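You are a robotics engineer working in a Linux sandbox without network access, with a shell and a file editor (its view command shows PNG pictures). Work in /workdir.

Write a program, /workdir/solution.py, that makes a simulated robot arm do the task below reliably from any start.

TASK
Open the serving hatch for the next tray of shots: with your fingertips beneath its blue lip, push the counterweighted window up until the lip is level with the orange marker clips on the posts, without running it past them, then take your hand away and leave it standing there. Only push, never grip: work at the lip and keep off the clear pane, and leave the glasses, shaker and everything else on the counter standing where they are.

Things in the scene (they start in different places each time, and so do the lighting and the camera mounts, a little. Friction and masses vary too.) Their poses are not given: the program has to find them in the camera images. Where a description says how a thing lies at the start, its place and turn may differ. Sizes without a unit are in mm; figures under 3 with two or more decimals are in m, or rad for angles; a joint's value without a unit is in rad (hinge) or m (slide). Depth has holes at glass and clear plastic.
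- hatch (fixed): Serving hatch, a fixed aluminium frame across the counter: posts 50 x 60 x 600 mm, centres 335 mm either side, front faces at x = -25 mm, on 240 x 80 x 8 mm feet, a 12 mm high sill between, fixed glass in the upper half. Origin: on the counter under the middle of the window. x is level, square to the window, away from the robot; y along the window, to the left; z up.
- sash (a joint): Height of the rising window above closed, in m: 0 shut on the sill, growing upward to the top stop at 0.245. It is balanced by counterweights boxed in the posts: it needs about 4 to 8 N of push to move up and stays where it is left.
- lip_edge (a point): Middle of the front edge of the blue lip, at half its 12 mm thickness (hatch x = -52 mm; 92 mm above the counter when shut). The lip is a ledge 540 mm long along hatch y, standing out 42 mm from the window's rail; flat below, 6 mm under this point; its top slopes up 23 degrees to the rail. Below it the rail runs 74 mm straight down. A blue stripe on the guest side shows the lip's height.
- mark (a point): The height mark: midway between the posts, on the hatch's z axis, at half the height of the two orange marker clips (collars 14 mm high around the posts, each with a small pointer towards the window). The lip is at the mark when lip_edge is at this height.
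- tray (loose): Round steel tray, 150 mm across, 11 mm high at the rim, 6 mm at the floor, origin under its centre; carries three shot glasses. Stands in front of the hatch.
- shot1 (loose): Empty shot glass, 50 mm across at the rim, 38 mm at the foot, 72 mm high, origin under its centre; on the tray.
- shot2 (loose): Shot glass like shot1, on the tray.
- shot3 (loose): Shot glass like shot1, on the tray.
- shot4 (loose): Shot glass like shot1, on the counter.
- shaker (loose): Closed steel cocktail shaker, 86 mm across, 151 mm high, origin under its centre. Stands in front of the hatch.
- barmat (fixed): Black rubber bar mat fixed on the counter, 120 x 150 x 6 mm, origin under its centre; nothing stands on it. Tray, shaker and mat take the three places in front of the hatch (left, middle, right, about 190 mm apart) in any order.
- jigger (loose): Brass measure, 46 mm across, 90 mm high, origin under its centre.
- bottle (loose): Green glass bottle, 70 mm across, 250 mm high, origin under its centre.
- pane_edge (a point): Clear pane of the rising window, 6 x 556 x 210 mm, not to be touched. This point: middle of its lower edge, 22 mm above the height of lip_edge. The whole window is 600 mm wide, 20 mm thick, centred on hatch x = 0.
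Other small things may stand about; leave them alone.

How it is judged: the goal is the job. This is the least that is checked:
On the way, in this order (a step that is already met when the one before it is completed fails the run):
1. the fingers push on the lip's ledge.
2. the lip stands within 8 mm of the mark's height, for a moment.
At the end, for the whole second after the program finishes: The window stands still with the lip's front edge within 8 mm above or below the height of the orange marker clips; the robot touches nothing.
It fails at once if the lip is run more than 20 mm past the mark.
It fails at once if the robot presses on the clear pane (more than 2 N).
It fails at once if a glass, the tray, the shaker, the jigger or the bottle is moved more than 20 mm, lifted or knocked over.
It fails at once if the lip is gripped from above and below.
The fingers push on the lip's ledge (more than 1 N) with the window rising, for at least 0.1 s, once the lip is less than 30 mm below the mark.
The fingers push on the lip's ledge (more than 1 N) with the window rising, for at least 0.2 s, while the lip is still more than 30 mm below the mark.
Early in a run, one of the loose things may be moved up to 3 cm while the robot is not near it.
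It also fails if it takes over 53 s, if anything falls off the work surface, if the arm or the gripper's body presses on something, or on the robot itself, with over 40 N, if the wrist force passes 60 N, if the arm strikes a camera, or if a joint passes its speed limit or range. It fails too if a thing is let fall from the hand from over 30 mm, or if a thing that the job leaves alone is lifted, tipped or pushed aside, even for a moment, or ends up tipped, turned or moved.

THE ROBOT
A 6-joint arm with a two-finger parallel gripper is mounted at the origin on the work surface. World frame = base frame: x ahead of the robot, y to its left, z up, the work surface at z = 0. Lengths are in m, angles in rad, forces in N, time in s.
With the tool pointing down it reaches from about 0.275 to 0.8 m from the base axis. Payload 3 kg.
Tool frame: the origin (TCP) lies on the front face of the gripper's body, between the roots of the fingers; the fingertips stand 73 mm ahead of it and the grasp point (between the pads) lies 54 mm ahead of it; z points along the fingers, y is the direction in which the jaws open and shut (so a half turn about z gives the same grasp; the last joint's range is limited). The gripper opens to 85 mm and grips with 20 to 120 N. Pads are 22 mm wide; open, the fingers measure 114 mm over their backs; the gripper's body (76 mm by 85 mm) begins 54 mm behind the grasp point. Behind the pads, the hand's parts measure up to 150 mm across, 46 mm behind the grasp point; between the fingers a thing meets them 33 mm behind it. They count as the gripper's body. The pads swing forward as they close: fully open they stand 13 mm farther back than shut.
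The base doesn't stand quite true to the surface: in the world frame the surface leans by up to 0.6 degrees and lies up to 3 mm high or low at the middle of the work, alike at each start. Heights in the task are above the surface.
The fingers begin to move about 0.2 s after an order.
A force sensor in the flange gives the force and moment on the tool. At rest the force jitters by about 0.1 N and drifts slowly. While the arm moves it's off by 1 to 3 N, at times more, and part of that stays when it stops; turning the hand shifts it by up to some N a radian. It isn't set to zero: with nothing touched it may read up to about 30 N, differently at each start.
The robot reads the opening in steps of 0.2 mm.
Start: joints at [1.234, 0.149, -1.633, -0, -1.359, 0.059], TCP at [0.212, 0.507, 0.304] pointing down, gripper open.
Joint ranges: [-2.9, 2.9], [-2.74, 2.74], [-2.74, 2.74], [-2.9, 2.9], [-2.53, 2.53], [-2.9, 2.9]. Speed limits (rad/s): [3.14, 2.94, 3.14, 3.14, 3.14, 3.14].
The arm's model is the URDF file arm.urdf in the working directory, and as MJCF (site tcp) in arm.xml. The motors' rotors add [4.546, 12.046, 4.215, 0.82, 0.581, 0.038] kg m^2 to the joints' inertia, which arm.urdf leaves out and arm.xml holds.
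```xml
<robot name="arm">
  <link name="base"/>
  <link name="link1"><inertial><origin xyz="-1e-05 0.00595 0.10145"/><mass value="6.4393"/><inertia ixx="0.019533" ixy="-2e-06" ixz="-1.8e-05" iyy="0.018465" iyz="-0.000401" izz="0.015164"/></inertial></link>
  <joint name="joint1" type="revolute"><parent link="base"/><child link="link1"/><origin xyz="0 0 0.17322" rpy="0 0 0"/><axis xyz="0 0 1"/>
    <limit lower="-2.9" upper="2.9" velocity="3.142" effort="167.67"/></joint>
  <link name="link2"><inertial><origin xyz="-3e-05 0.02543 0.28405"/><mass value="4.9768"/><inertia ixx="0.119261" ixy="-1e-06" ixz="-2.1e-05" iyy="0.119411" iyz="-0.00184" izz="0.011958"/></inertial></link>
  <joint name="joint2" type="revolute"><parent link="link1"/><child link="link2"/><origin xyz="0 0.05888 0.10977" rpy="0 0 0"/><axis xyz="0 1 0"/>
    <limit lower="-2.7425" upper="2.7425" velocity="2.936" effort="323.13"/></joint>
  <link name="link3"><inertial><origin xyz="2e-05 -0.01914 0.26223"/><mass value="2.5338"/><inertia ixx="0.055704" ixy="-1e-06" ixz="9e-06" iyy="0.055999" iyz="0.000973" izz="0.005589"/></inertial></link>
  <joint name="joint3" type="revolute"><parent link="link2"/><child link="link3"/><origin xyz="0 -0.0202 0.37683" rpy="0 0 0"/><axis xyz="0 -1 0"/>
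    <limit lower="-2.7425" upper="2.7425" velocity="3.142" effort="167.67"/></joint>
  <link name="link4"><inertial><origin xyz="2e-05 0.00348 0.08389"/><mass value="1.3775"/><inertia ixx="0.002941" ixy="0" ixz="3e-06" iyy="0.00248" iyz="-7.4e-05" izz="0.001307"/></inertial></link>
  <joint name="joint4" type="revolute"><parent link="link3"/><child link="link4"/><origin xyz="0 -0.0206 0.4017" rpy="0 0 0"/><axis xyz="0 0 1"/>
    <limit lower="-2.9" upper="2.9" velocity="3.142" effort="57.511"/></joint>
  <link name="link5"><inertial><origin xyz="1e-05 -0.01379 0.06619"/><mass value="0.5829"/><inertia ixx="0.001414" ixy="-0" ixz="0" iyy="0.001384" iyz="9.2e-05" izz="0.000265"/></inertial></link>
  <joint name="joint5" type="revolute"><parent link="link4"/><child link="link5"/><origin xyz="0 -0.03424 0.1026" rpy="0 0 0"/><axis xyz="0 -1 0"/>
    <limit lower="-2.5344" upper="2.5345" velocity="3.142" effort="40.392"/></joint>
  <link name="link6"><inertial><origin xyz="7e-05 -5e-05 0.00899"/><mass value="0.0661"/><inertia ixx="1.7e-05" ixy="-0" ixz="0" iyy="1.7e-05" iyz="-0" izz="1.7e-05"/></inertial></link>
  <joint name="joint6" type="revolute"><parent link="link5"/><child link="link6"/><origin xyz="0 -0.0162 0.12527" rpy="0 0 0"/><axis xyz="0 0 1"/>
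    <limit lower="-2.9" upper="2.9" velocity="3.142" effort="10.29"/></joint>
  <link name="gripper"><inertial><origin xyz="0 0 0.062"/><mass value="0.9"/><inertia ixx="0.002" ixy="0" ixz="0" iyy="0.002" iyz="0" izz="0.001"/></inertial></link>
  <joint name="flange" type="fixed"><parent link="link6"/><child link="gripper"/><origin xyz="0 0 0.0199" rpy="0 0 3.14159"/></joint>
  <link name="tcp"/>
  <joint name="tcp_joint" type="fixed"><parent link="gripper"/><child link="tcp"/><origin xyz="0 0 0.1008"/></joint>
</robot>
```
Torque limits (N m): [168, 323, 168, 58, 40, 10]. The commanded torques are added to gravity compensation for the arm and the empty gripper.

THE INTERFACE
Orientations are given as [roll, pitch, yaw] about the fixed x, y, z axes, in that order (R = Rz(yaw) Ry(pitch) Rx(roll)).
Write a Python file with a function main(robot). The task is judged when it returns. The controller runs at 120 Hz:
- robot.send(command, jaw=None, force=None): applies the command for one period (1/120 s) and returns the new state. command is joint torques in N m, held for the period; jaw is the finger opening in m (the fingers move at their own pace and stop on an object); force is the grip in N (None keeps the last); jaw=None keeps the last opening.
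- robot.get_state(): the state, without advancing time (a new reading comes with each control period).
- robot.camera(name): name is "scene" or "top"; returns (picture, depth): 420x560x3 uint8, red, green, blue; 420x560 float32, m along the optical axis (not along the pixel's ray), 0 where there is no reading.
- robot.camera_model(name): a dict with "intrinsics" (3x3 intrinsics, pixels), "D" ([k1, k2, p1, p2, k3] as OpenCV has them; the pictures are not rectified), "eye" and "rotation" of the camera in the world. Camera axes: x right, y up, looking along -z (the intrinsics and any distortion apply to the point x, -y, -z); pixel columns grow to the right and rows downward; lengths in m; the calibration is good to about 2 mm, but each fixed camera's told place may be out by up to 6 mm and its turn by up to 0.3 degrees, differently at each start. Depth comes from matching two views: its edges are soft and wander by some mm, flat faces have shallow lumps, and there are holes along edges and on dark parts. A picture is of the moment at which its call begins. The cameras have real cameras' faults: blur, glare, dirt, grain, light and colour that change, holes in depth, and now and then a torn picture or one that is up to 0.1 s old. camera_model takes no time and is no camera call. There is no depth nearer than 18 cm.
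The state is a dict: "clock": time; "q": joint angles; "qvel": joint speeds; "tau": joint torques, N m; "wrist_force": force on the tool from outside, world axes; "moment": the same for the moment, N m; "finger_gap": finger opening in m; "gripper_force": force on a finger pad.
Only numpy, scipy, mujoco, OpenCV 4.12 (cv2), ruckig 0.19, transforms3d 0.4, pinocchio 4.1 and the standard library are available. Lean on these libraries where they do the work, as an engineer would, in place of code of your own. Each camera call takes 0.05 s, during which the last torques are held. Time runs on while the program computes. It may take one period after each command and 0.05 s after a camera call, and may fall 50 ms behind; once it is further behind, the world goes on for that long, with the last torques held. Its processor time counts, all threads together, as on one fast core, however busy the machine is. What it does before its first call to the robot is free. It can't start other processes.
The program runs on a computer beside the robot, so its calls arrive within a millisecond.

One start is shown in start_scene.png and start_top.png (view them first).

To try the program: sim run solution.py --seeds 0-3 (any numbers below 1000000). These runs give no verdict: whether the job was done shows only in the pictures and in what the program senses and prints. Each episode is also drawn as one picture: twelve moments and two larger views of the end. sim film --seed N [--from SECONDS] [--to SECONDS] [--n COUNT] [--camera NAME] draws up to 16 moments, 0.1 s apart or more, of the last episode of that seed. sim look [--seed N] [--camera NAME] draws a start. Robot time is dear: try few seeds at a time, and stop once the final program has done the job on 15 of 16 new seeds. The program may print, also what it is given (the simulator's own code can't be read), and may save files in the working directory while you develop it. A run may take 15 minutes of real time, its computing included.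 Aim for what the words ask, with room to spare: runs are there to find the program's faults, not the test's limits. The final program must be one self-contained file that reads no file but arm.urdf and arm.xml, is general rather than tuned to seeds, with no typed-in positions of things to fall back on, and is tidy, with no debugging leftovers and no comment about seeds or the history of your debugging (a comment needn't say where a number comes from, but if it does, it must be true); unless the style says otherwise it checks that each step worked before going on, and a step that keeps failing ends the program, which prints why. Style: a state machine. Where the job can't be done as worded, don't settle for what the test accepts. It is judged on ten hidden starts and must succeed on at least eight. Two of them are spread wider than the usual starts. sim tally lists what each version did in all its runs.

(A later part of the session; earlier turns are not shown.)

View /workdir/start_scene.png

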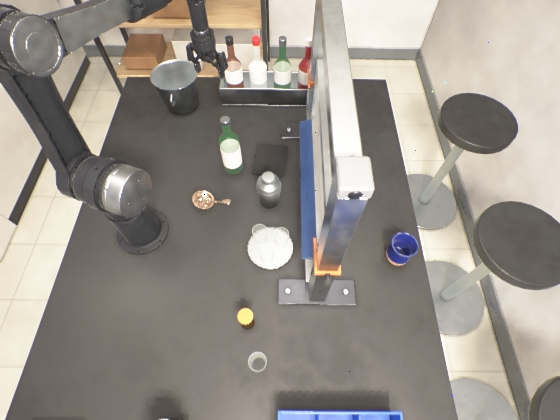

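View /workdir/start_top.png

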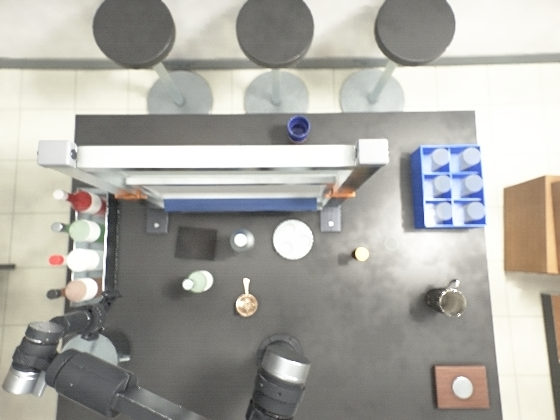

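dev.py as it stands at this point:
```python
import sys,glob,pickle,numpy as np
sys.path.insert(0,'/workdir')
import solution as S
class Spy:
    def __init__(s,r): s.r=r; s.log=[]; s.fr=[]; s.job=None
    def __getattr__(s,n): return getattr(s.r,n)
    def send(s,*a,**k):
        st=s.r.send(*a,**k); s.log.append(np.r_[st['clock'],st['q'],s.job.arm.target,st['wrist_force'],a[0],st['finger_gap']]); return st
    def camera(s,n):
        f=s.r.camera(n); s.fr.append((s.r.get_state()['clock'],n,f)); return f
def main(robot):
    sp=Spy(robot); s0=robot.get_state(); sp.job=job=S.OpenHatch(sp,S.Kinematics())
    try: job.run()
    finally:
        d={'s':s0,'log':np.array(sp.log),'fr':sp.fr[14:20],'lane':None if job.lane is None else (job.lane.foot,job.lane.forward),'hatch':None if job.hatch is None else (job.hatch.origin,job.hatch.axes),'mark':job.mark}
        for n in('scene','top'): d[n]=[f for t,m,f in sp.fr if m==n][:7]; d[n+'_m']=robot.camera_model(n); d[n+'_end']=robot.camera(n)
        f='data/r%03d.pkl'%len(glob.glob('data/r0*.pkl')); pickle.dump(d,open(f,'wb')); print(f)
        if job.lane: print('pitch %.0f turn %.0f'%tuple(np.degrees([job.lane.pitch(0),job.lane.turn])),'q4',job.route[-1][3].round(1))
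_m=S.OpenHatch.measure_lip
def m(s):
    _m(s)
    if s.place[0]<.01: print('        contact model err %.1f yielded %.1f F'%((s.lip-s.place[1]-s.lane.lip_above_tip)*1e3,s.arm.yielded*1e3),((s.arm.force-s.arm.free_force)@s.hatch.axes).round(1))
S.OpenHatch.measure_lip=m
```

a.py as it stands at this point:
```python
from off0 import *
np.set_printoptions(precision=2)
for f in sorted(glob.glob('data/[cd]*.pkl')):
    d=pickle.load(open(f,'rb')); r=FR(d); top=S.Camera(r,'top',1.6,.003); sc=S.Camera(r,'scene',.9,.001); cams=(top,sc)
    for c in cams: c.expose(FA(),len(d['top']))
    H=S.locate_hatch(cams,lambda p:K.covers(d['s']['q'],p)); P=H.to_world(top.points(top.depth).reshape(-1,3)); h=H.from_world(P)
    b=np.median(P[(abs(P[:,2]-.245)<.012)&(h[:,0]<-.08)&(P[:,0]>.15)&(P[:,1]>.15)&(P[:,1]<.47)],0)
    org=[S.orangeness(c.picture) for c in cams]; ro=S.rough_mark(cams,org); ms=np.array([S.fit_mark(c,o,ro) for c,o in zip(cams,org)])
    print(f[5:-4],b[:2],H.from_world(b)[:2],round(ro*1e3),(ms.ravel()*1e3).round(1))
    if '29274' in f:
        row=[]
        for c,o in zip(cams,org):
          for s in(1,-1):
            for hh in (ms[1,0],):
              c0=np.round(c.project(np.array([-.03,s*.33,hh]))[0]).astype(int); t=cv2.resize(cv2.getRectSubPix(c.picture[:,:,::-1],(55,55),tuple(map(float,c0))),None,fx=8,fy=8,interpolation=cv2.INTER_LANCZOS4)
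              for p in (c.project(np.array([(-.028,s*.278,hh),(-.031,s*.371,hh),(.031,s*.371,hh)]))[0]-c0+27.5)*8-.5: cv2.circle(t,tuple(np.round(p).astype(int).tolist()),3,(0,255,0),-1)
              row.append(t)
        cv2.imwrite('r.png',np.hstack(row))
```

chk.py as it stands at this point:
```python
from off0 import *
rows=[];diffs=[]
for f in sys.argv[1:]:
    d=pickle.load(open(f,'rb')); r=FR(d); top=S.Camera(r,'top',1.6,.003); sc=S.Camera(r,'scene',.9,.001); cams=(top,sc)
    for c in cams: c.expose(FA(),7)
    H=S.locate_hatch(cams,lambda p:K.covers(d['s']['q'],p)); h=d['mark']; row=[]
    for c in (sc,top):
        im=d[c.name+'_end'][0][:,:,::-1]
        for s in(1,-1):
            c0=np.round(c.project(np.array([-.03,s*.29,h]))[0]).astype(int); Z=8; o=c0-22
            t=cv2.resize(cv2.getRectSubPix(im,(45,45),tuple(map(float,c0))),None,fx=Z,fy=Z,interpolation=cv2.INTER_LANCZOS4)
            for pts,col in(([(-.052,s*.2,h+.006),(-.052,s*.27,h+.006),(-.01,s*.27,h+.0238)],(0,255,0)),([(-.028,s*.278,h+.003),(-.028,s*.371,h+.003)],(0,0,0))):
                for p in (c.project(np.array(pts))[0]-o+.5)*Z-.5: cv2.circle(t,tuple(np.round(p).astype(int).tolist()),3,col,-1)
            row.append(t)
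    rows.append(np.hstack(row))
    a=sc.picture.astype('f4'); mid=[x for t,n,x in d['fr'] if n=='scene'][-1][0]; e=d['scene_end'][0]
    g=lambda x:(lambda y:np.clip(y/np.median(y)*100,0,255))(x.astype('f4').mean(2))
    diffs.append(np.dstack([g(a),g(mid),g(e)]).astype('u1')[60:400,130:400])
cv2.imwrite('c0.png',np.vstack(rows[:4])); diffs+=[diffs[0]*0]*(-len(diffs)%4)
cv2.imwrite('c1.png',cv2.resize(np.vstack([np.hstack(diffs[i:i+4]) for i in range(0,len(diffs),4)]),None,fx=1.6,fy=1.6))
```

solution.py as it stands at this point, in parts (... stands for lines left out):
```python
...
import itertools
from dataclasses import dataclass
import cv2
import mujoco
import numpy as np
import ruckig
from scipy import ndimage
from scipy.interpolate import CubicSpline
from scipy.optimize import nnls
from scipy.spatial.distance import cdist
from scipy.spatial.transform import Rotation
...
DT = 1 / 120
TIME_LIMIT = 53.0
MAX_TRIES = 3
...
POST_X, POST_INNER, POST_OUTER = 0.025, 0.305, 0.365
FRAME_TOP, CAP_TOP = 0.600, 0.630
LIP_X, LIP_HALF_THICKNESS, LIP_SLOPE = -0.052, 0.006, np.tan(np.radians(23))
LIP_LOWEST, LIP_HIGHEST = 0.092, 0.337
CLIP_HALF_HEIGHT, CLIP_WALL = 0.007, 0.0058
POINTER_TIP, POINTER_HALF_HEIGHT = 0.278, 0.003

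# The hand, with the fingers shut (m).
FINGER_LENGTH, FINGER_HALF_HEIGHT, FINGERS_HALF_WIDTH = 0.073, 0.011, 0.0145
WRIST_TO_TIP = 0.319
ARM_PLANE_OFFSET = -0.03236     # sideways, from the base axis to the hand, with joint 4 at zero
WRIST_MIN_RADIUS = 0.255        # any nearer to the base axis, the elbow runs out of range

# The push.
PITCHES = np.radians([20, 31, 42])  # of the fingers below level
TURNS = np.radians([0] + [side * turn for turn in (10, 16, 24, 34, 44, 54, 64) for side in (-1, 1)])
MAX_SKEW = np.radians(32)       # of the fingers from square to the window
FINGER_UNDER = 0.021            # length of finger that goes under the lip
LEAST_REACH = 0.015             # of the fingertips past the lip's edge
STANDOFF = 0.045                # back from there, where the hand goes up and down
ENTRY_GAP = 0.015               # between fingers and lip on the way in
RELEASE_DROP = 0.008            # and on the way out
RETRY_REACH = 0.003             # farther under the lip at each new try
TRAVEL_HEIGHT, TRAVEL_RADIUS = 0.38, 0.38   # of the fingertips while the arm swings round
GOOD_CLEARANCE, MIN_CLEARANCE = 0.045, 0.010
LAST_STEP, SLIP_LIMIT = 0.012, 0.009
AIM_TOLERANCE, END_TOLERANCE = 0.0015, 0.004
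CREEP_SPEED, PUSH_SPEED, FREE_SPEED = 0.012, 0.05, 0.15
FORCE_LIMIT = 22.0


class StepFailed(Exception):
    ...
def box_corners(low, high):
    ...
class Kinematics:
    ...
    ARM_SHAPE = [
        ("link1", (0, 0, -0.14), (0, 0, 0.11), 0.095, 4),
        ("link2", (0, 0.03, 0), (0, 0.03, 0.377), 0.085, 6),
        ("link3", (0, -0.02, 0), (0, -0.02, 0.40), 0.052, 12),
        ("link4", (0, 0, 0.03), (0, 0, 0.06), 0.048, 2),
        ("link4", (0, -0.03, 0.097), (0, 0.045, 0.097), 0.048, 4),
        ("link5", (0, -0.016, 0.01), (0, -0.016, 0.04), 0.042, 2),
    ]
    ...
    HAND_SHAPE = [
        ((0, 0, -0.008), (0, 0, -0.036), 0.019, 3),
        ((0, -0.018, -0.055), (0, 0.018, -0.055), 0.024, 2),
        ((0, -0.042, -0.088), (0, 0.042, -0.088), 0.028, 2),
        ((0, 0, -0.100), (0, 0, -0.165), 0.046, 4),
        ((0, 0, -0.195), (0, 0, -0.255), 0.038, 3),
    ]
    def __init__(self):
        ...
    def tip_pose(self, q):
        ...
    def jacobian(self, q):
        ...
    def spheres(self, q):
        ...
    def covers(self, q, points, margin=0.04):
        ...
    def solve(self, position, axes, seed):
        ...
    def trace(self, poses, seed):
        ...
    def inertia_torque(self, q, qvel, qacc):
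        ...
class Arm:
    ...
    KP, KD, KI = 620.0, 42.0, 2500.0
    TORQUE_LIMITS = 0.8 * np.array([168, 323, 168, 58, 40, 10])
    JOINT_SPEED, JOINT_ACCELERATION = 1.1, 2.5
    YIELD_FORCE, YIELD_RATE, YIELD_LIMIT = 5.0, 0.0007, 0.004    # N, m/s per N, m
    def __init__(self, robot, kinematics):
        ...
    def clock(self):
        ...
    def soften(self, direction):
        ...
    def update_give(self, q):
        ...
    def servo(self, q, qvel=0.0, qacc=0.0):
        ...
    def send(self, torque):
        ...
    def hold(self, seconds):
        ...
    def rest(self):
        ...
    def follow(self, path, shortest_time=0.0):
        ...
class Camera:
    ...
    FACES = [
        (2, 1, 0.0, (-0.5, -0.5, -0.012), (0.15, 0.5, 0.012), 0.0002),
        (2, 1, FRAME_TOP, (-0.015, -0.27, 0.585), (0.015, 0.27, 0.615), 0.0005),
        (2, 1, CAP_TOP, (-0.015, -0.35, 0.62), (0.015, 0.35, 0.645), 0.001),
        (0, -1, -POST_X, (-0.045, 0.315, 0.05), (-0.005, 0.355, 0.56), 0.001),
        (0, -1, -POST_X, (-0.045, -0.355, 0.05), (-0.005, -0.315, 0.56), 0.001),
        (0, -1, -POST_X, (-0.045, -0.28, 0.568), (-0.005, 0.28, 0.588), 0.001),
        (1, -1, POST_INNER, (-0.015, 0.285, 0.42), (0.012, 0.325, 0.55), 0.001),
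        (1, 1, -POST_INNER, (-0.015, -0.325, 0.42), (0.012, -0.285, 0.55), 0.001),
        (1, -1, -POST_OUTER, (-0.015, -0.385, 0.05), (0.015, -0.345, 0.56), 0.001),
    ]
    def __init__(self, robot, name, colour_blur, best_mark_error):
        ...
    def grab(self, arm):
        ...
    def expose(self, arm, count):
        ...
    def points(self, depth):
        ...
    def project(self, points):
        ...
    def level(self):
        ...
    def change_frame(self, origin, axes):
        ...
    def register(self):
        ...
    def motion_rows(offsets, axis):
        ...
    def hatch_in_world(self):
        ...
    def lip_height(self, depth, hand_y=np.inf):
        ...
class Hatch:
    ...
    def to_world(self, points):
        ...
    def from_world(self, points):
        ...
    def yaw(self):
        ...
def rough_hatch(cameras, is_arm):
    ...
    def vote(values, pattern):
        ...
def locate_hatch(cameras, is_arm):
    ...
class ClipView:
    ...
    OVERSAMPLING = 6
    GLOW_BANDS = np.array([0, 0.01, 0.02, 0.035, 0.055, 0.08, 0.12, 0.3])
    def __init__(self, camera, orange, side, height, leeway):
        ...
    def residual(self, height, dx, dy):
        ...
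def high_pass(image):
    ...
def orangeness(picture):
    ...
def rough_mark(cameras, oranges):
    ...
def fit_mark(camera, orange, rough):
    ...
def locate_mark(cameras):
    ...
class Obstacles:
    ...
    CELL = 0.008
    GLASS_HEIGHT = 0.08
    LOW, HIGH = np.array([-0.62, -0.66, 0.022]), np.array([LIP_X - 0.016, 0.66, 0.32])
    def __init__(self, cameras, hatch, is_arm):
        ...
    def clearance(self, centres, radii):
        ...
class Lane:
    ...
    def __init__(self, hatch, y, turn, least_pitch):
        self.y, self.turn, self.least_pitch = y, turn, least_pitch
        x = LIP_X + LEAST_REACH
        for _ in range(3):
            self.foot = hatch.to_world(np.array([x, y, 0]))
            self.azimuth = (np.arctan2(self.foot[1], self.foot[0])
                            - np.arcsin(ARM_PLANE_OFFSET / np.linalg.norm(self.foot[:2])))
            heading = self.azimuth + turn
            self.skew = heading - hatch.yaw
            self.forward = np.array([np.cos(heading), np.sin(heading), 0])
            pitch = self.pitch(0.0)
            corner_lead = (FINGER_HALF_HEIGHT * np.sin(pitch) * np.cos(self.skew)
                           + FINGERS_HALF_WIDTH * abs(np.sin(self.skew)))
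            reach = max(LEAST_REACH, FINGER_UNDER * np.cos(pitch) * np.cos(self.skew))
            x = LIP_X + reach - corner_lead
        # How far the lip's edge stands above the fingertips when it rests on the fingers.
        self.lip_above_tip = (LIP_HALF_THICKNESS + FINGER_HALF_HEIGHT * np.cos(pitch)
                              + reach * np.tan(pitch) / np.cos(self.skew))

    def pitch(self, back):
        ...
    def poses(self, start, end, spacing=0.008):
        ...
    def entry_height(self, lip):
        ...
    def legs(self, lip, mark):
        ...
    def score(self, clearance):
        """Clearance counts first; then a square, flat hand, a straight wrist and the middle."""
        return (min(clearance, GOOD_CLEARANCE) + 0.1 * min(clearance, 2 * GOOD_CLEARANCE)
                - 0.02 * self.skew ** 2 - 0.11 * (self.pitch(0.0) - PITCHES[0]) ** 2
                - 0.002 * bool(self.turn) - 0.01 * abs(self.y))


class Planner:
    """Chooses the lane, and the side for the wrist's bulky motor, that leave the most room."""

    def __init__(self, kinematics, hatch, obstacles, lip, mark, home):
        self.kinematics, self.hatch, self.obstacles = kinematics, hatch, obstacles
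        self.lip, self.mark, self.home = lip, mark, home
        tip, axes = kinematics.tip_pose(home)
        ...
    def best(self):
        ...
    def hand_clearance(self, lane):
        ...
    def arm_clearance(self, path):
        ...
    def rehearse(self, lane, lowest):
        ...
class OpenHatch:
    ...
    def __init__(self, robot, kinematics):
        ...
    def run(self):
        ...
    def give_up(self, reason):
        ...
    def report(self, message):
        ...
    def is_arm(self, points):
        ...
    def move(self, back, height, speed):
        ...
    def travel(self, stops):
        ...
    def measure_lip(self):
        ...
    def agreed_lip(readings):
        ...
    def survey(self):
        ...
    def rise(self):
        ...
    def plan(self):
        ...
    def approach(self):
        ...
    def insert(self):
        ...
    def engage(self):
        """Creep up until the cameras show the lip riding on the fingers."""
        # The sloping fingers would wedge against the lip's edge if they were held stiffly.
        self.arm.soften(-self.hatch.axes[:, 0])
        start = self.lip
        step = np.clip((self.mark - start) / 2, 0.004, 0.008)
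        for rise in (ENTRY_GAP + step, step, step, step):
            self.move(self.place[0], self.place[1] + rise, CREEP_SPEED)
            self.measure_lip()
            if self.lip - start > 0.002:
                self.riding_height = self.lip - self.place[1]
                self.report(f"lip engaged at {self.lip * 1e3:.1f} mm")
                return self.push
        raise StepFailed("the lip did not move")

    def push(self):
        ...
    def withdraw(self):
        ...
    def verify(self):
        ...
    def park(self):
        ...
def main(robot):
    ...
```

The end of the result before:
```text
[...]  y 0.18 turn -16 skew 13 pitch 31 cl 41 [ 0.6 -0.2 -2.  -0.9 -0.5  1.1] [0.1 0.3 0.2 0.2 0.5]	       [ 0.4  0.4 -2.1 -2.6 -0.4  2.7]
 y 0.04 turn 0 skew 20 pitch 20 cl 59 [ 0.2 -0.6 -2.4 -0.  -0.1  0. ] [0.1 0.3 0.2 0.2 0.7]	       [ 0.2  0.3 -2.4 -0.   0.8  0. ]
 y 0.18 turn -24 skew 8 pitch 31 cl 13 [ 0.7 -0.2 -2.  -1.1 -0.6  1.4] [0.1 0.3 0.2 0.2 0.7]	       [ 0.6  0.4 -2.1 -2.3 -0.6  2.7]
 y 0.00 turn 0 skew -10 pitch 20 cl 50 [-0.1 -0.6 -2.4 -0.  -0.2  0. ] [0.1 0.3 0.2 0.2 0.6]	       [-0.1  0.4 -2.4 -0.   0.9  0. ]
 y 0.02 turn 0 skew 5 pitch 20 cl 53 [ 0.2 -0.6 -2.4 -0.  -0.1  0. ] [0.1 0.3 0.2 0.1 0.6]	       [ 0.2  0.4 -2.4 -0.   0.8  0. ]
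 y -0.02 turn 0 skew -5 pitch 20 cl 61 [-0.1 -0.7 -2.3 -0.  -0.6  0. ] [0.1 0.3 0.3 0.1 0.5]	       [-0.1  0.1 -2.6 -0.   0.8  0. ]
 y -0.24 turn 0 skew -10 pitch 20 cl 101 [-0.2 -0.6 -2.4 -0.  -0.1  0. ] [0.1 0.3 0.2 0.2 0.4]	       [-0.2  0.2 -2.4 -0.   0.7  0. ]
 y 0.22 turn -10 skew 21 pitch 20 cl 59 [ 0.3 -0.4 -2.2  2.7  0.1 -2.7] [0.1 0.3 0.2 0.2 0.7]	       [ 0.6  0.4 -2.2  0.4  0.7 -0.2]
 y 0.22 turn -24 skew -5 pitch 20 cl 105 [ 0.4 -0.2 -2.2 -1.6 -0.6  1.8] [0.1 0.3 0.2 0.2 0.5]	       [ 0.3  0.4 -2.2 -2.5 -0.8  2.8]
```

```bash
cd /workdir; export OMP_NUM_THREADS=1 OPENBLAS_NUM_THREADS=1
python3 - <<'E'
s=open('solution.py').read()
a=s.index("        return (min(clearance, GOOD"); b=s.index("class Planner")
s=s[:a]+'''        worth = np.interp(clearance, [-0.1, 0.025, 0.045, 0.09], [-0.3, 0.025, 0.045, 0.05])
        return (worth - 0.02 * self.skew ** 2 - 0.11 * (self.pitch(0.0) - PITCHES[0]) ** 2
                - 0.002 * bool(self.turn) - 0.01 * abs(self.y))


'''+s[b:]
s=s.replace("GOOD_CLEARANCE, MIN_CLEARANCE = 0.045, 0.010","MIN_CLEARANCE = 0.010")
s=s.replace("Clearance counts first; then","Clearance counts first, the more the less there is; then")
s=s.replace('''there is; then a square, flat hand, a straight wrist and the middle."""''','''there is.

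        After it come a square hand, flat fingers, a straight wrist and the middle of the lip.
        """''')
open('solution.py','w').write(s)
E
python3 off.py 'data/c05.pkl' | cut -d'|' -f2
(cat dev.py; echo "S.TURNS=np.radians([-54,-64,54,64])") > dev2.py; sim run dev2.py --seeds 116; sim run dev.py --seeds 30-33
```

```text
 y 0.18 turn -16 skew 16 pitch 42 cl 24 [ 0.7 -0.2 -1.9 -0.5 -0.7  0.7] [0.1 0.2 0.1 0.2 0.8]
       [ 0.5  0.4 -2.1 -2.3 -0.2  2.4]
seed 116: ran (7.15 s, 0.76 s of it while the program computed)
  peaks (forces smoothed over 0.04 s; joint_speed as a share of its limit): {'wrist_N': 0.82, 'joint_speed': 0.1}
  printed:
    [  1.7 s] lip at 106.6 mm, mark at 214.9 +/- 1.2 mm
    [  4.0 s] plan failed: there is no clear way to the lip
    [  4.8 s] plan failed: there is no clear way to the lip
    [  5.5 s] plan failed: there is no clear way to the lip
    [  5.5 s] giving up, plan could not be done: there is no clear way to the lip
    data/r005.pkl
seed 116 drawn, picture: /workdir/pics/film_44_116.png
1 run
seed 30: ran (30.47 s, 0.61 s of it while the program computed)
  peaks (forces smoothed over 0.04 s; joint_speed as a share of its limit): {'wrist_N': 10.09, 'joint_speed': 0.35}
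  printed:
    [  1.7 s] lip at 110.7 mm, mark at 217.4 +/- 1.1 mm
    [  4.2 s] lane at y = -40 mm, -10 deg from square, 46 mm clear
            contact model err -7.9 yielded 0.0 F [ 1.6 -0.1 -2.2]
            contact model err -7.7 yielded 0.0 F [ 0.4 -0.6 -4.6]
    [ 17.1 s] lip engaged at 118.9 mm
            contact model err -7.3 yielded 0.0 F [ 0.9 -3.9 -4.6]
    [ 20.0 s] pushed 86.4 mm, lip at 205.8 mm
            contact model err -6.7 yielded 0.7 F [-8.2 -1.  -4.9]
    [ 22.1 s] pushed 11.5 mm, lip at 217.9 mm
    [ 25.0 s] hand off, lip +0.8 mm from the mark
    [ 29.1 s] done
    data/r009.pkl
    pitch 20 turn 0 q4 -0.0
seed 31: ran (27.73 s, 0.6 s of it while the program computed)
  peaks (forces smoothed over 0.04 s; joint_speed as a share of its limit): {'wrist_N': 9.82, 'joint_speed': 0.35}
  printed:
    [  1.8 s] lip at 139.5 mm, mark at 176.9 +/- 1.2 mm
    [  4.2 s] lane at y = -240 mm, -18 deg from square, 49 mm clear
            contact model err -2.4 yielded 0.0 F [-2.1  0.6 -5.7]
    [ 15.4 s] lip engaged at 145.1 mm
            contact model err -1.9 yielded 0.0 F [-4.1  3.5 -5.4]
    [ 16.9 s] pushed 19.7 mm, lip at 165.4 mm
            contact model err -1.8 yielded 0.0 F [-3.   5.4 -5.5]
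    [ 19.0 s] pushed 11.5 mm, lip at 177.0 mm
    [ 21.9 s] hand off, lip -0.3 mm from the mark
    [ 26.3 s] done
    data/r006.pkl
    pitch 20 turn 0 q4 -0.0
seed 32: ran (29.26 s, 0.68 s of it while the program computed)
  peaks (forces smoothed over 0.04 s; joint_speed as a share of its limit): {'wrist_N': 11.76, 'joint_speed': 0.35}
  printed:
    [  1.7 s] lip at 132.8 mm, mark at 307.9 +/- 1.3 mm
    [  4.2 s] lane at y = 200 mm, -2 deg from square, 96 mm clear
            contact model err -3.1 yielded 0.0 F [-1.1 -2.2 -4.8]
    [ 14.9 s] lip engaged at 137.6 mm
            contact model err -3.0 yielded 1.1 F [-4.7 -2.6 -4.7]
    [ 19.2 s] pushed 158.2 mm, lip at 296.0 mm
            contact model err -3.2 yielded 1.2 F [-5.  -5.4 -4.6]
    [ 21.3 s] pushed 11.9 mm, lip at 307.7 mm
    [ 24.2 s] hand off, lip -0.2 mm from the mark
    [ 27.9 s] done
    data/r008.pkl
    pitch 20 turn -24 q4 -1.5
seed 33: ran (30.11 s, 0.68 s of it while the program computed)
  peaks (forces smoothed over 0.04 s; joint_speed as a share of its limit): {'wrist_N': 11.14, 'joint_speed': 0.35}
  printed:
    [  1.7 s] lip at 100.3 mm, mark at 277.7 +/- 1.2 mm
    [  4.2 s] lane at y = -200 mm, -20 deg from square, 40 mm clear
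            contact model err -3.7 yielded 0.0 F [-1.3 -0.1 -5.6]
    [ 15.7 s] lip engaged at 104.6 mm
            contact model err -2.4 yielded 1.2 F [-4.7 -3.7 -5.5]
    [ 20.1 s] pushed 161.1 mm, lip at 267.1 mm
            contact model err -3.1 yielded 0.9 F [-4.9  5.9 -5.8]
    [ 22.1 s] pushed 10.7 mm, lip at 276.9 mm
    [ 25.0 s] hand off, lip -0.6 mm from the mark
    [ 28.7 s] done
    data/r007.pkl
    pitch 20 turn 0 q4 -0.0
seed 30 drawn, picture: /workdir/pics/film_48_30.png
seed 31 drawn, picture: /workdir/pics/film_48_31.png
seed 32 drawn, picture: /workdir/pics/film_48_32.png
seed 33 drawn, picture: /workdir/pics/film_48_33.png
4 run
```

```bash
cd /workdir; export OMP_NUM_THREADS=1 OPENBLAS_NUM_THREADS=1
python3 - <<'E'
s=open('solution.py').read()
s=s.replace('''        for rise in (ENTRY_GAP + step, step, step, step):
            self.move(self.place[0], self.place[1] + rise, CREEP_SPEED)''','''        short_trip = self.entries == 1 and self.mark - start < 0.04
        for rise in (ENTRY_GAP + step, step, step, step):
            self.move(self.place[0], self.place[1] + rise, CREEP_SPEED / 2 if short_trip else CREEP_SPEED)''')
open('solution.py','w').write(s)
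E
sed 's/^K=S/S.TURNS=np.radians([-44,-54,-64,44,54,64]); K=S/' off.py > a.py; python3 a.py 'data/d*.pkl' | grep '|' | sed 's/\[.*|/|/' | cut -c1-90
```

```text
d08227 | y 0.22 turn -44 skew -31 pitch 31 cl 43 [ 0.9 -0.4 -2.2 -1.1 -1.2  1.7] [0.1 0.2 
d16469 | y 0.12 turn -44 skew -31 pitch 42 cl 24 [ 0.5 -0.  -1.8 -0.8 -1.1  1.4] [0.1 0.2 
d22501 | y 0.00 turn -44 skew -31 pitch 42 cl 18 [ 0.5 -0.1 -1.9 -0.9 -1.1  1.4] [0.1 0.2 
d23338 | y -0.20 turn 44 skew 31 pitch 42 cl 25 [-0.8 -0.1 -1.8  0.8 -1.3 -1.4] [0.1 0.2 0
d29274 | y 0.16 turn -44 skew -27 pitch 20 cl 76 [ 0.8 -0.2 -2.2 -1.3 -1.2  1.9] [0.1 0.3 
d37354 | y -0.22 turn 44 skew 32 pitch 42 cl 40 [-0.7 -0.  -1.7  0.8 -1.3 -1.4] [0.1 0.2 0
d37642 | y 0.12 turn -44 skew -31 pitch 42 cl 31 [ 0.6 -0.  -1.8 -0.8 -1.1  1.4] [0.1 0.2 
d53999 | y 0.20 turn -44 skew -31 pitch 31 cl 52 [ 0.7 -0.2 -2.1 -1.1 -1.2  1.7] [0.1 0.2 
d65255 | y -0.18 turn 44 skew 31 pitch 42 cl 16 [-0.7  0.1 -1.6  0.8 -1.3 -1.4] [0.1 0.2 0
d69266 | y -0.18 turn 44 skew 31 pitch 42 cl 24 [-0.7  0.1 -1.6  0.8 -1.2 -1.4] [0.1 0.2 0
d84046 | y -0.18 turn 44 skew 31 pitch 42 cl 10 [-0.7  0.  -1.6  0.8 -1.3 -1.4] [0.1 0.2 0
d90722 | y -0.02 turn 44 skew 31 pitch 42 cl 14 [-0.7 -0.2 -1.8  0.8 -1.4 -1.4] [0.1 0.2 0
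```

```bash
cd /workdir; export OMP_NUM_THREADS=1 OPENBLAS_NUM_THREADS=1
(cat dev.py; echo "S.TURNS=np.radians([-44,-54,-64,44,54,64])") > dev2.py; sim run dev2.py --seeds 118,122; python3 chk.py data/r00[6-9].pkl data/r01[01].pkl
```

View /workdir/c1.png

```text
seed 118: ran (31.17 s, 0.59 s of it while the program computed)
  peaks (forces smoothed over 0.04 s; joint_speed as a share of its limit): {'wrist_N': 11.13, 'joint_speed': 0.35}
  printed:
    [  1.9 s] lip at 112.5 mm, mark at 263.3 +/- 2.0 mm
    [  4.2 s] lane at y = 160 mm, -27 deg from square, 76 mm clear
            contact model err -8.3 yielded 0.0 F [ 0.3 -0.4 -0.3]
            contact model err -9.2 yielded 0.0 F [ 1.5 -1.3 -5.5]
    [ 17.0 s] lip engaged at 119.3 mm
            contact model err -9.1 yielded 0.3 F [-4.  -7.4 -5.7]
    [ 20.7 s] pushed 131.9 mm, lip at 251.3 mm
            contact model err -8.7 yielded 0.5 F [-5.1 -5.6 -5.5]
    [ 22.9 s] pushed 11.9 mm, lip at 263.6 mm
    [ 25.8 s] hand off, lip +0.0 mm from the mark
    [ 29.8 s] done
    data/r010.pkl
    pitch 20 turn -44 q4 -1.3
seed 122: ran (32.37 s, 0.54 s of it while the program computed)
  peaks (forces smoothed over 0.04 s; joint_speed as a share of its limit): {'wrist_N': 9.34, 'joint_speed': 0.38}
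  printed:
    [  1.8 s] lip at 135.4 mm, mark at 279.4 +/- 1.6 mm
    [  4.1 s] lane at y = -200 mm, 31 deg from square, 26 mm clear
            contact model err -8.0 yielded 0.0 F [ 0.1  0.5 -0. ]
            contact model err -15.5 yielded 0.0 F [-1.9  1.2 -3.6]
            contact model err -15.4 yielded 0.0 F [-1.4  1.  -4.5]
    [ 18.8 s] lip engaged at 144.0 mm
            contact model err -14.1 yielded 0.0 F [-3.4 -4.4 -4.5]
    [ 22.4 s] pushed 123.4 mm, lip at 268.6 mm
            contact model err -14.2 yielded 0.0 F [-4.  -6.5 -4.7]
    [ 24.4 s] pushed 10.8 mm, lip at 279.4 mm
    [ 27.3 s] hand off, lip -0.1 mm from the mark
    [ 31.0 s] done
    data/r011.pkl
    pitch 42 turn 44 q4 0.8
seed 118 drawn, picture: /workdir/pics/film_50_118.png
seed 122 drawn, picture: /workdir/pics/film_50_122.png
2 run
```

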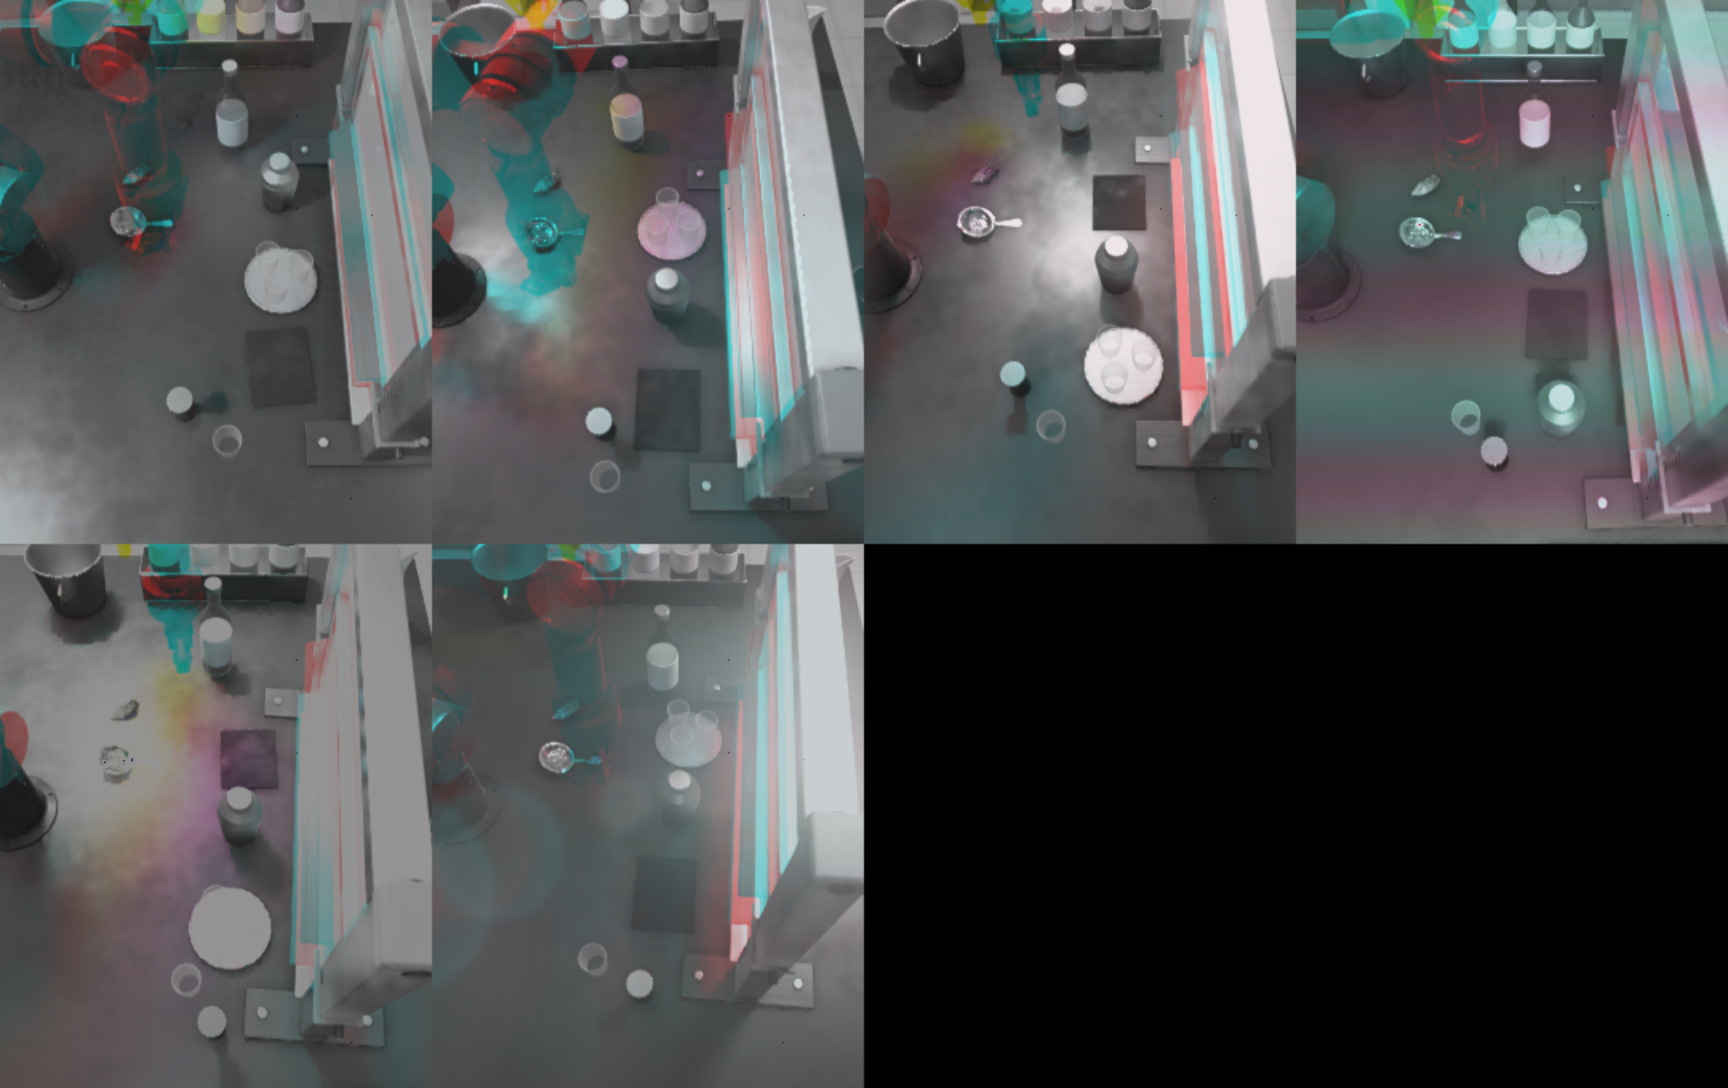

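```bash
cd /workdir; python3 - <<'E'
s=open('solution.py').read()
s=s.replace("FINGERS_HALF_WIDTH = 0.073, 0.011, 0.0145","TIPS_HALF_WIDTH = 0.073, 0.011, 0.007").replace("FINGERS_HALF_WIDTH","TIPS_HALF_WIDTH")
s=s.replace("FINGER_UNDER = 0.021","FINGER_UNDER = 0.023").replace("LEAST_REACH = 0.015","LEAST_REACH = 0.018").replace("STANDOFF = 0.045","STANDOFF = 0.047")
open('solution.py','w').write(s)
E
sed -n '1,62p;/^class Lane/,$p' solution.py; awk 'length>120' solution.py; python3 -m pyflakes solution.py 2>&1 | head -3
```

```text
"""Push the serving hatch's window up until its lip is level with the marker clips.

Both cameras are registered to the hatch's frame and the counter, so that the lip and the
clips are measured on one height scale. The shut fingers go under the lip through the
clearest lane between the things on the counter, and raise it in steps checked by camera.
"""
import itertools
from dataclasses import dataclass

import cv2
import mujoco
import numpy as np
import ruckig
from scipy import ndimage
from scipy.interpolate import CubicSpline
from scipy.optimize import nnls
from scipy.spatial.distance import cdist
from scipy.spatial.transform import Rotation

cv2.setNumThreads(1)

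DT = 1 / 120
TIME_LIMIT = 53.0
MAX_TRIES = 3

# The hatch, in its own frame (m).
POST_X, POST_INNER, POST_OUTER = 0.025, 0.305, 0.365
FRAME_TOP, CAP_TOP = 0.600, 0.630
LIP_X, LIP_HALF_THICKNESS, LIP_SLOPE = -0.052, 0.006, np.tan(np.radians(23))
LIP_LOWEST, LIP_HIGHEST = 0.092, 0.337
CLIP_HALF_HEIGHT, CLIP_WALL = 0.007, 0.0058
POINTER_TIP, POINTER_HALF_HEIGHT = 0.278, 0.003

# The hand, with the fingers shut (m).
FINGER_LENGTH, FINGER_HALF_HEIGHT, TIPS_HALF_WIDTH = 0.073, 0.011, 0.007
WRIST_TO_TIP = 0.319
ARM_PLANE_OFFSET = -0.03236     # sideways, from the base axis to the hand, with joint 4 at zero
WRIST_MIN_RADIUS = 0.255        # any nearer to the base axis, the elbow runs out of range

# The push.
PITCHES = np.radians([20, 31, 42])  # of the fingers below level
TURNS = np.radians([0] + [side * turn for turn in (10, 16, 24, 34, 44, 54, 64) for side in (-1, 1)])
MAX_SKEW = np.radians(32)       # of the fingers from square to the window
FINGER_UNDER = 0.023            # length of finger that goes under the lip
LEAST_REACH = 0.018             # of the fingertips past the lip's edge
STANDOFF = 0.047                # back from there, where the hand goes up and down
ENTRY_GAP = 0.015               # between fingers and lip on the way in
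RELEASE_DROP = 0.008            # and on the way out
RETRY_REACH = 0.003             # farther under the lip at each new try
TRAVEL_HEIGHT, TRAVEL_RADIUS = 0.38, 0.38   # of the fingertips while the arm swings round
MIN_CLEARANCE = 0.010
LAST_STEP, SLIP_LIMIT = 0.012, 0.009
AIM_TOLERANCE, END_TOLERANCE = 0.0015, 0.004
CREEP_SPEED, PUSH_SPEED, FREE_SPEED = 0.012, 0.05, 0.15
FORCE_LIMIT = 22.0


class StepFailed(Exception):
    """A step did not do what it should; the message says why."""


def box_corners(low, high):
class Lane:
    """The upright plane in which the hand works, meeting the lip at hatch y.

    A place in it is (back, height): how far the fingertips are drawn back from their place
    under the lip, and their height above the counter. The hand points along the plane, which
    is turned by `turn` from the arm's own plane.
    """

    def __init__(self, hatch, y, turn, least_pitch):
        self.y, self.turn, self.least_pitch = y, turn, least_pitch
        x = LIP_X + LEAST_REACH
        for _ in range(3):
            self.foot = hatch.to_world(np.array([x, y, 0]))
            self.azimuth = (np.arctan2(self.foot[1], self.foot[0])
                            - np.arcsin(ARM_PLANE_OFFSET / np.linalg.norm(self.foot[:2])))
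            heading = self.azimuth + turn
            self.skew = heading - hatch.yaw
            self.forward = np.array([np.cos(heading), np.sin(heading), 0])
            pitch = self.pitch(0.0)
            corner_lead = (FINGER_HALF_HEIGHT * np.sin(pitch) * np.cos(self.skew)
                           + TIPS_HALF_WIDTH * abs(np.sin(self.skew)))
            reach = max(LEAST_REACH, FINGER_UNDER * np.cos(pitch) * np.cos(self.skew))
            x = LIP_X + reach - corner_lead
        # How far the lip's edge stands above the fingertips when it rests on the fingers.
        self.lip_above_tip = (LIP_HALF_THICKNESS + FINGER_HALF_HEIGHT * np.cos(pitch)
                              + reach * np.tan(pitch) / np.cos(self.skew))

    def pitch(self, back):
        """The flattest pitch at which the wrist keeps its distance from the base."""
        tip = self.foot - back * self.forward
        along = tip @ self.forward
        aside_squared = tip[:2] @ tip[:2] - along ** 2
        room = along - np.sqrt(max(WRIST_MIN_RADIUS ** 2 - aside_squared, 0))
        return max(self.least_pitch, np.arccos(np.clip(room / WRIST_TO_TIP, 0, 1)))

    def poses(self, start, end, spacing=0.008):
        count = max(3, int(np.linalg.norm(np.subtract(end, start)) / spacing) + 2)
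        jaws = np.array([self.forward[1], -self.forward[0], 0])
        for back, height in np.linspace(start, end, count):
            pitch = self.pitch(back)
            fingers = self.forward * np.cos(pitch) - [0, 0, np.sin(pitch)]
            above = self.forward * np.sin(pitch) + [0, 0, np.cos(pitch)]
            yield self.foot - back * self.forward + [0, 0, height], np.c_[above, jaws, fingers]

    def entry_height(self, lip):
        return lip - self.lip_above_tip - ENTRY_GAP

    def legs(self, lip, mark):
        """The straight moves of the job, outward from the fingers' place under the lip."""
        low, high = self.entry_height(lip), mark - self.lip_above_tip + 0.005
        return [((0, low), (STANDOFF, low)), ((STANDOFF, low), (STANDOFF, TRAVEL_HEIGHT)),
                ((0, low), (0, high)), ((0, high - RELEASE_DROP), (STANDOFF, high - RELEASE_DROP))]

    def score(self, clearance):
        """Clearance counts first, the more the less there is.

        After it come a square hand, flat fingers, a straight wrist and the middle of the lip.
        """
        worth = np.interp(clearance, [-0.1, 0.025, 0.045, 0.09], [-0.3, 0.025, 0.045, 0.05])
        return (worth - 0.02 * self.skew ** 2 - 0.11 * (self.pitch(0.0) - PITCHES[0]) ** 2
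                - 0.002 * bool(self.turn) - 0.01 * abs(self.y))


class Planner:
    """Chooses the lane, and the side for the wrist's bulky motor, that leave the most room."""

    def __init__(self, kinematics, hatch, obstacles, lip, mark, home):
        self.kinematics, self.hatch, self.obstacles = kinematics, hatch, obstacles
        self.lip, self.mark, self.home = lip, mark, home
        tip, axes = kinematics.tip_pose(home)
        tip[:2] *= TRAVEL_RADIUS / np.linalg.norm(tip[:2])
        self.drawn_in = kinematics.solve(tip, axes, home)

    def best(self):
        """The best lane, the joint route from home to its top, and its clearance."""
        lanes = [Lane(self.hatch, *choice)
                 for choice in itertools.product(np.linspace(-0.24, 0.24, 25), TURNS, PITCHES)]
        ranked = [(lane.score(self.hand_clearance(lane)), lane) for lane in lanes if abs(lane.skew) <= MAX_SKEW]
        best_score, best = -np.inf, None
        # The hand alone, and then the arm at its lowest, bound the score of the whole motion.
        for hand_score, lane in sorted(ranked, key=lambda pair: -pair[0]):
            if hand_score <= best_score:
                break
            lowest_pose = next(lane.poses(*lane.legs(self.lip, self.mark)[0]))
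            for wrist in ([0, 0.7, 0], [np.pi, -0.7, np.pi]):
                try:
                    lowest = self.kinematics.solve(*lowest_pose, [lane.azimuth, 0.2, -2.4, *wrist])
                    clearance = self.arm_clearance([lowest])
                    if clearance < MIN_CLEARANCE or lane.score(clearance) <= best_score:
                        continue
                    route, clearance = self.rehearse(lane, lowest)
                except StepFailed:
                    continue
                if lane.score(clearance) > best_score:
                    best_score, best = lane.score(clearance), (lane, route, clearance)
        if best is None:
            raise StepFailed("there is no clear way to the lip")
        return best

    def hand_clearance(self, lane):
        hand = [tip + self.kinematics.hand_centres @ axes.T
                for leg in lane.legs(self.lip, self.mark)[:2] for tip, axes in lane.poses(*leg, spacing=0.06)]
        return self.obstacles.clearance(np.array(hand), self.kinematics.hand_radii)

    def arm_clearance(self, path):
        free = self.kinematics.beyond_elbow
        spheres = np.array([self.kinematics.spheres(q)[free] for q in path])
        return self.obstacles.clearance(spheres, self.kinematics.radii[free])

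    def rehearse(self, lane, lowest):
        """Go through the whole motion; return its route and clearance, or raise StepFailed."""
        trace = self.kinematics.trace
        legs = [lane.poses(*leg) for leg in lane.legs(self.lip, self.mark)]
        way_out = trace(legs[0], lowest)
        way_up = trace(legs[1], way_out[-1])
        push = trace(legs[2], lowest)
        release = trace(legs[3], push[-2])
        clearance = self.arm_clearance(np.vstack([way_out, way_up, push, release])[::2])

        route = np.array([self.home, np.r_[lane.azimuth, self.drawn_in[1:]], way_up[-1]])
        transit = np.vstack([np.linspace(*leg, 20) for leg in zip(route, route[1:])])
        foremost = max(np.max(self.hatch.from_world(self.kinematics.spheres(q))[:, 0] + self.kinematics.radii)
                       for q in transit)
        if foremost > LIP_X or min(clearance, self.arm_clearance(transit)) < MIN_CLEARANCE:
            raise StepFailed("the way is not clear")
        return route, clearance


# ---------------------------------------------------------------------------- the job

class OpenHatch:
    """The state machine. Each state checks its own result and returns the next state."""

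    def __init__(self, robot, kinematics):
        self.kinematics = kinematics
        self.arm = Arm(robot, kinematics)
        self.top = Camera(robot, "top", colour_blur=1.6, best_mark_error=0.003)
        self.scene = Camera(robot, "scene", colour_blur=0.9, best_mark_error=0.001)
        self.cameras = (self.top, self.scene)
        self.hatch = self.lane = self.home = self.route = None
        self.lip = self.mark = None
        self.entries = 0
        self.riding_height = None   # of the lip above the fingertips, measured once they carry it
        self.place = None           # of the fingertips in the lane, while they are in it

    def run(self):
        # Where to go on after a state has failed; a failure in any other state ends the job.
        recovery = {self.survey: self.survey, self.plan: self.plan, self.insert: self.withdraw,
                    self.engage: self.withdraw, self.push: self.withdraw, self.verify: self.verify}
        failures = dict.fromkeys(recovery, 0)
        state = self.survey
        while state:
            try:
                if self.arm.clock > TIME_LIMIT - 15 and state in (self.survey, self.plan, self.insert):
                    return self.give_up("there is no time left")
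                state = state()
            except StepFailed as failure:
                self.report(f"{state.__name__} failed: {failure}")
                failures[state] = failures.get(state, 0) + 1
                if state not in recovery or failures[state] >= MAX_TRIES:
                    return self.give_up(f"{state.__name__} could not be done: {failure}")
                state = recovery[state]
        self.report("done")

    def give_up(self, reason):
        self.report(f"giving up, {reason}")
        if self.place and self.place[0] < STANDOFF:
            try:
                self.withdraw()
            except StepFailed as failure:
                self.report(f"the hand could not be withdrawn: {failure}")
        self.arm.hold(0.2)

    def report(self, message):
        print(f"[{self.arm.clock:5.1f} s] {message}")

    def is_arm(self, points):
        return self.kinematics.covers(self.arm.state["q"], points)

    def move(self, back, height, speed):
        """Move the fingertips in a straight line within the lane."""
        start, end = self.place, (back, height)
        path = self.kinematics.trace(self.lane.poses(start, end), self.arm.target)
        try:
            self.arm.follow(path, np.linalg.norm(np.subtract(end, start)) / speed)
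        except StepFailed:
            offset = self.kinematics.tip_pose(self.arm.target)[0] - self.lane.foot
            self.place = (-offset @ self.lane.forward, offset[2])
            raise
        self.place = end

    def travel(self, stops):
        for q in stops:
            self.arm.follow(np.array([self.arm.target, q]))

    def measure_lip(self):
        """Update the lip's height from fresh depth images."""
        readings = []
        for camera in self.cameras:
            heights = [camera.lip_height(camera.grab(self.arm)[1], self.lane.y) for _ in range(3)]
            heights = [height for height in heights if height is not None]
            if len(heights) >= 2:
                readings.append(np.median(heights))
        self.lip = self.agreed_lip(readings)

    @staticmethod
    def agreed_lip(readings):
        if not readings or np.ptp(readings) > 0.008:
            raise StepFailed(f"the lip's height is unclear: the cameras give {np.round(readings, 3)} m")
        return np.mean(readings)

    def survey(self):
        """Find the hatch, the lip and the mark."""
        for camera in self.cameras:
            camera.expose(self.arm, 7)
        self.hatch = locate_hatch(self.cameras, self.is_arm)
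        readings = [camera.lip_height(camera.depth) for camera in self.cameras]
        self.lip = self.agreed_lip([height for height in readings if height is not None])
        self.mark, error = locate_mark(self.cameras)
        self.report(f"lip at {self.lip * 1e3:.1f} mm, mark at {self.mark * 1e3:.1f} +/- {error * 1e3:.1f} mm")
        if self.mark < self.lip + END_TOLERANCE:
            raise StepFailed("the mark is not above the lip")
        return self.rise

    def rise(self):
        """Lift the hand straight up, above everything that stands on the counter."""
        self.arm.target = np.array(self.arm.robot.get_state()["q"])
        tip, axes = self.kinematics.tip_pose(self.arm.target)
        poses = [(point, axes) for point in np.linspace(tip, [*tip[:2], TRAVEL_HEIGHT], 12)]
        self.arm.follow(self.kinematics.trace(poses, self.arm.target), 1.0)
        self.home = self.arm.target
        if self.arm.state["finger_gap"] > 0.003:
            raise StepFailed("the fingers did not shut")
        return self.plan

    def plan(self):
        """Take a fresh look at the counter and choose the lane."""
        for camera in self.cameras:
            camera.expose(self.arm, 3)
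        obstacles = Obstacles(self.cameras, self.hatch, self.is_arm)
        planner = Planner(self.kinematics, self.hatch, obstacles, self.lip, self.mark, self.home)
        self.lane, self.route, clearance = planner.best()
        self.report(f"lane at y = {self.lane.y * 1e3:.0f} mm, {np.degrees(self.lane.skew):.0f} deg from square, "
                    f"{clearance * 1e3:.0f} mm clear")
        return self.approach

    def approach(self):
        """Swing over to the top of the lane."""
        self.arm.target = np.array(self.arm.robot.get_state()["q"])
        self.travel(self.route[1:])
        self.place = (STANDOFF, TRAVEL_HEIGHT)
        return self.insert

    def insert(self):
        """Go down in front of the lip, and slide the fingertips beneath it."""
        height = self.lane.entry_height(self.lip)
        self.move(STANDOFF, height, FREE_SPEED)
        force_before = self.arm.force.copy()
        self.move(-RETRY_REACH * min(self.entries, 2), height, PUSH_SPEED)
        self.entries += 1
        if np.linalg.norm(self.arm.force - force_before) > 8.0:
            raise StepFailed("the fingers ran into something beneath the lip")
        return self.engage

    def engage(self):
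        """Creep up until the cameras show the lip riding on the fingers."""
        # The sloping fingers would wedge against the lip's edge if they were held stiffly.
        self.arm.soften(-self.hatch.axes[:, 0])
        start = self.lip
        step = np.clip((self.mark - start) / 2, 0.004, 0.008)
        short_trip = self.entries == 1 and self.mark - start < 0.04
        for rise in (ENTRY_GAP + step, step, step, step):
            self.move(self.place[0], self.place[1] + rise, CREEP_SPEED / 2 if short_trip else CREEP_SPEED)
            self.measure_lip()
            if self.lip - start > 0.002:
                self.riding_height = self.lip - self.place[1]
                self.report(f"lip engaged at {self.lip * 1e3:.1f} mm")
                return self.push
        raise StepFailed("the lip did not move")

    def push(self):
        """Raise the lip to a little short of the mark, then creep up by what is measured."""
        remaining = self.mark - self.lip
        if remaining < AIM_TOLERANCE:
            return self.withdraw
        far = remaining > 1.5 * LAST_STEP
        rise = remaining - LAST_STEP if far else remaining
        self.move(self.place[0], self.place[1] + rise, PUSH_SPEED if far else CREEP_SPEED)
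        self.measure_lip()
        self.report(f"pushed {rise * 1e3:.1f} mm, lip at {self.lip * 1e3:.1f} mm")
        if self.place[1] + self.riding_height - self.lip > SLIP_LIMIT:
            raise StepFailed("the lip is not keeping up with the fingers")
        return self.push

    def withdraw(self):
        """Lower the fingers off the lip and draw them out from under it."""
        self.move(self.place[0], self.place[1] - RELEASE_DROP, PUSH_SPEED / 2)
        self.arm.soften(None)
        self.move(STANDOFF, self.place[1], PUSH_SPEED)
        return self.verify

    def verify(self):
        """See where the window stands by itself, and push again if it is low."""
        self.measure_lip()
        miss = self.lip - self.mark
        self.report(f"hand off, lip {miss * 1e3:+.1f} mm from the mark")
        if miss > END_TOLERANCE:
            raise StepFailed("the lip stands above the mark")
        return self.insert if miss < -END_TOLERANCE else self.park

    def park(self):
        """Take the hand up and away from the hatch by the way it came."""
        if self.arm.clock < TIME_LIMIT - 8:
            self.move(STANDOFF, TRAVEL_HEIGHT, FREE_SPEED)
            self.place = None
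            self.travel(self.route[1:2])
        self.arm.hold(0.2)
        return None


def main(robot):
    OpenHatch(robot, Kinematics()).run()
```

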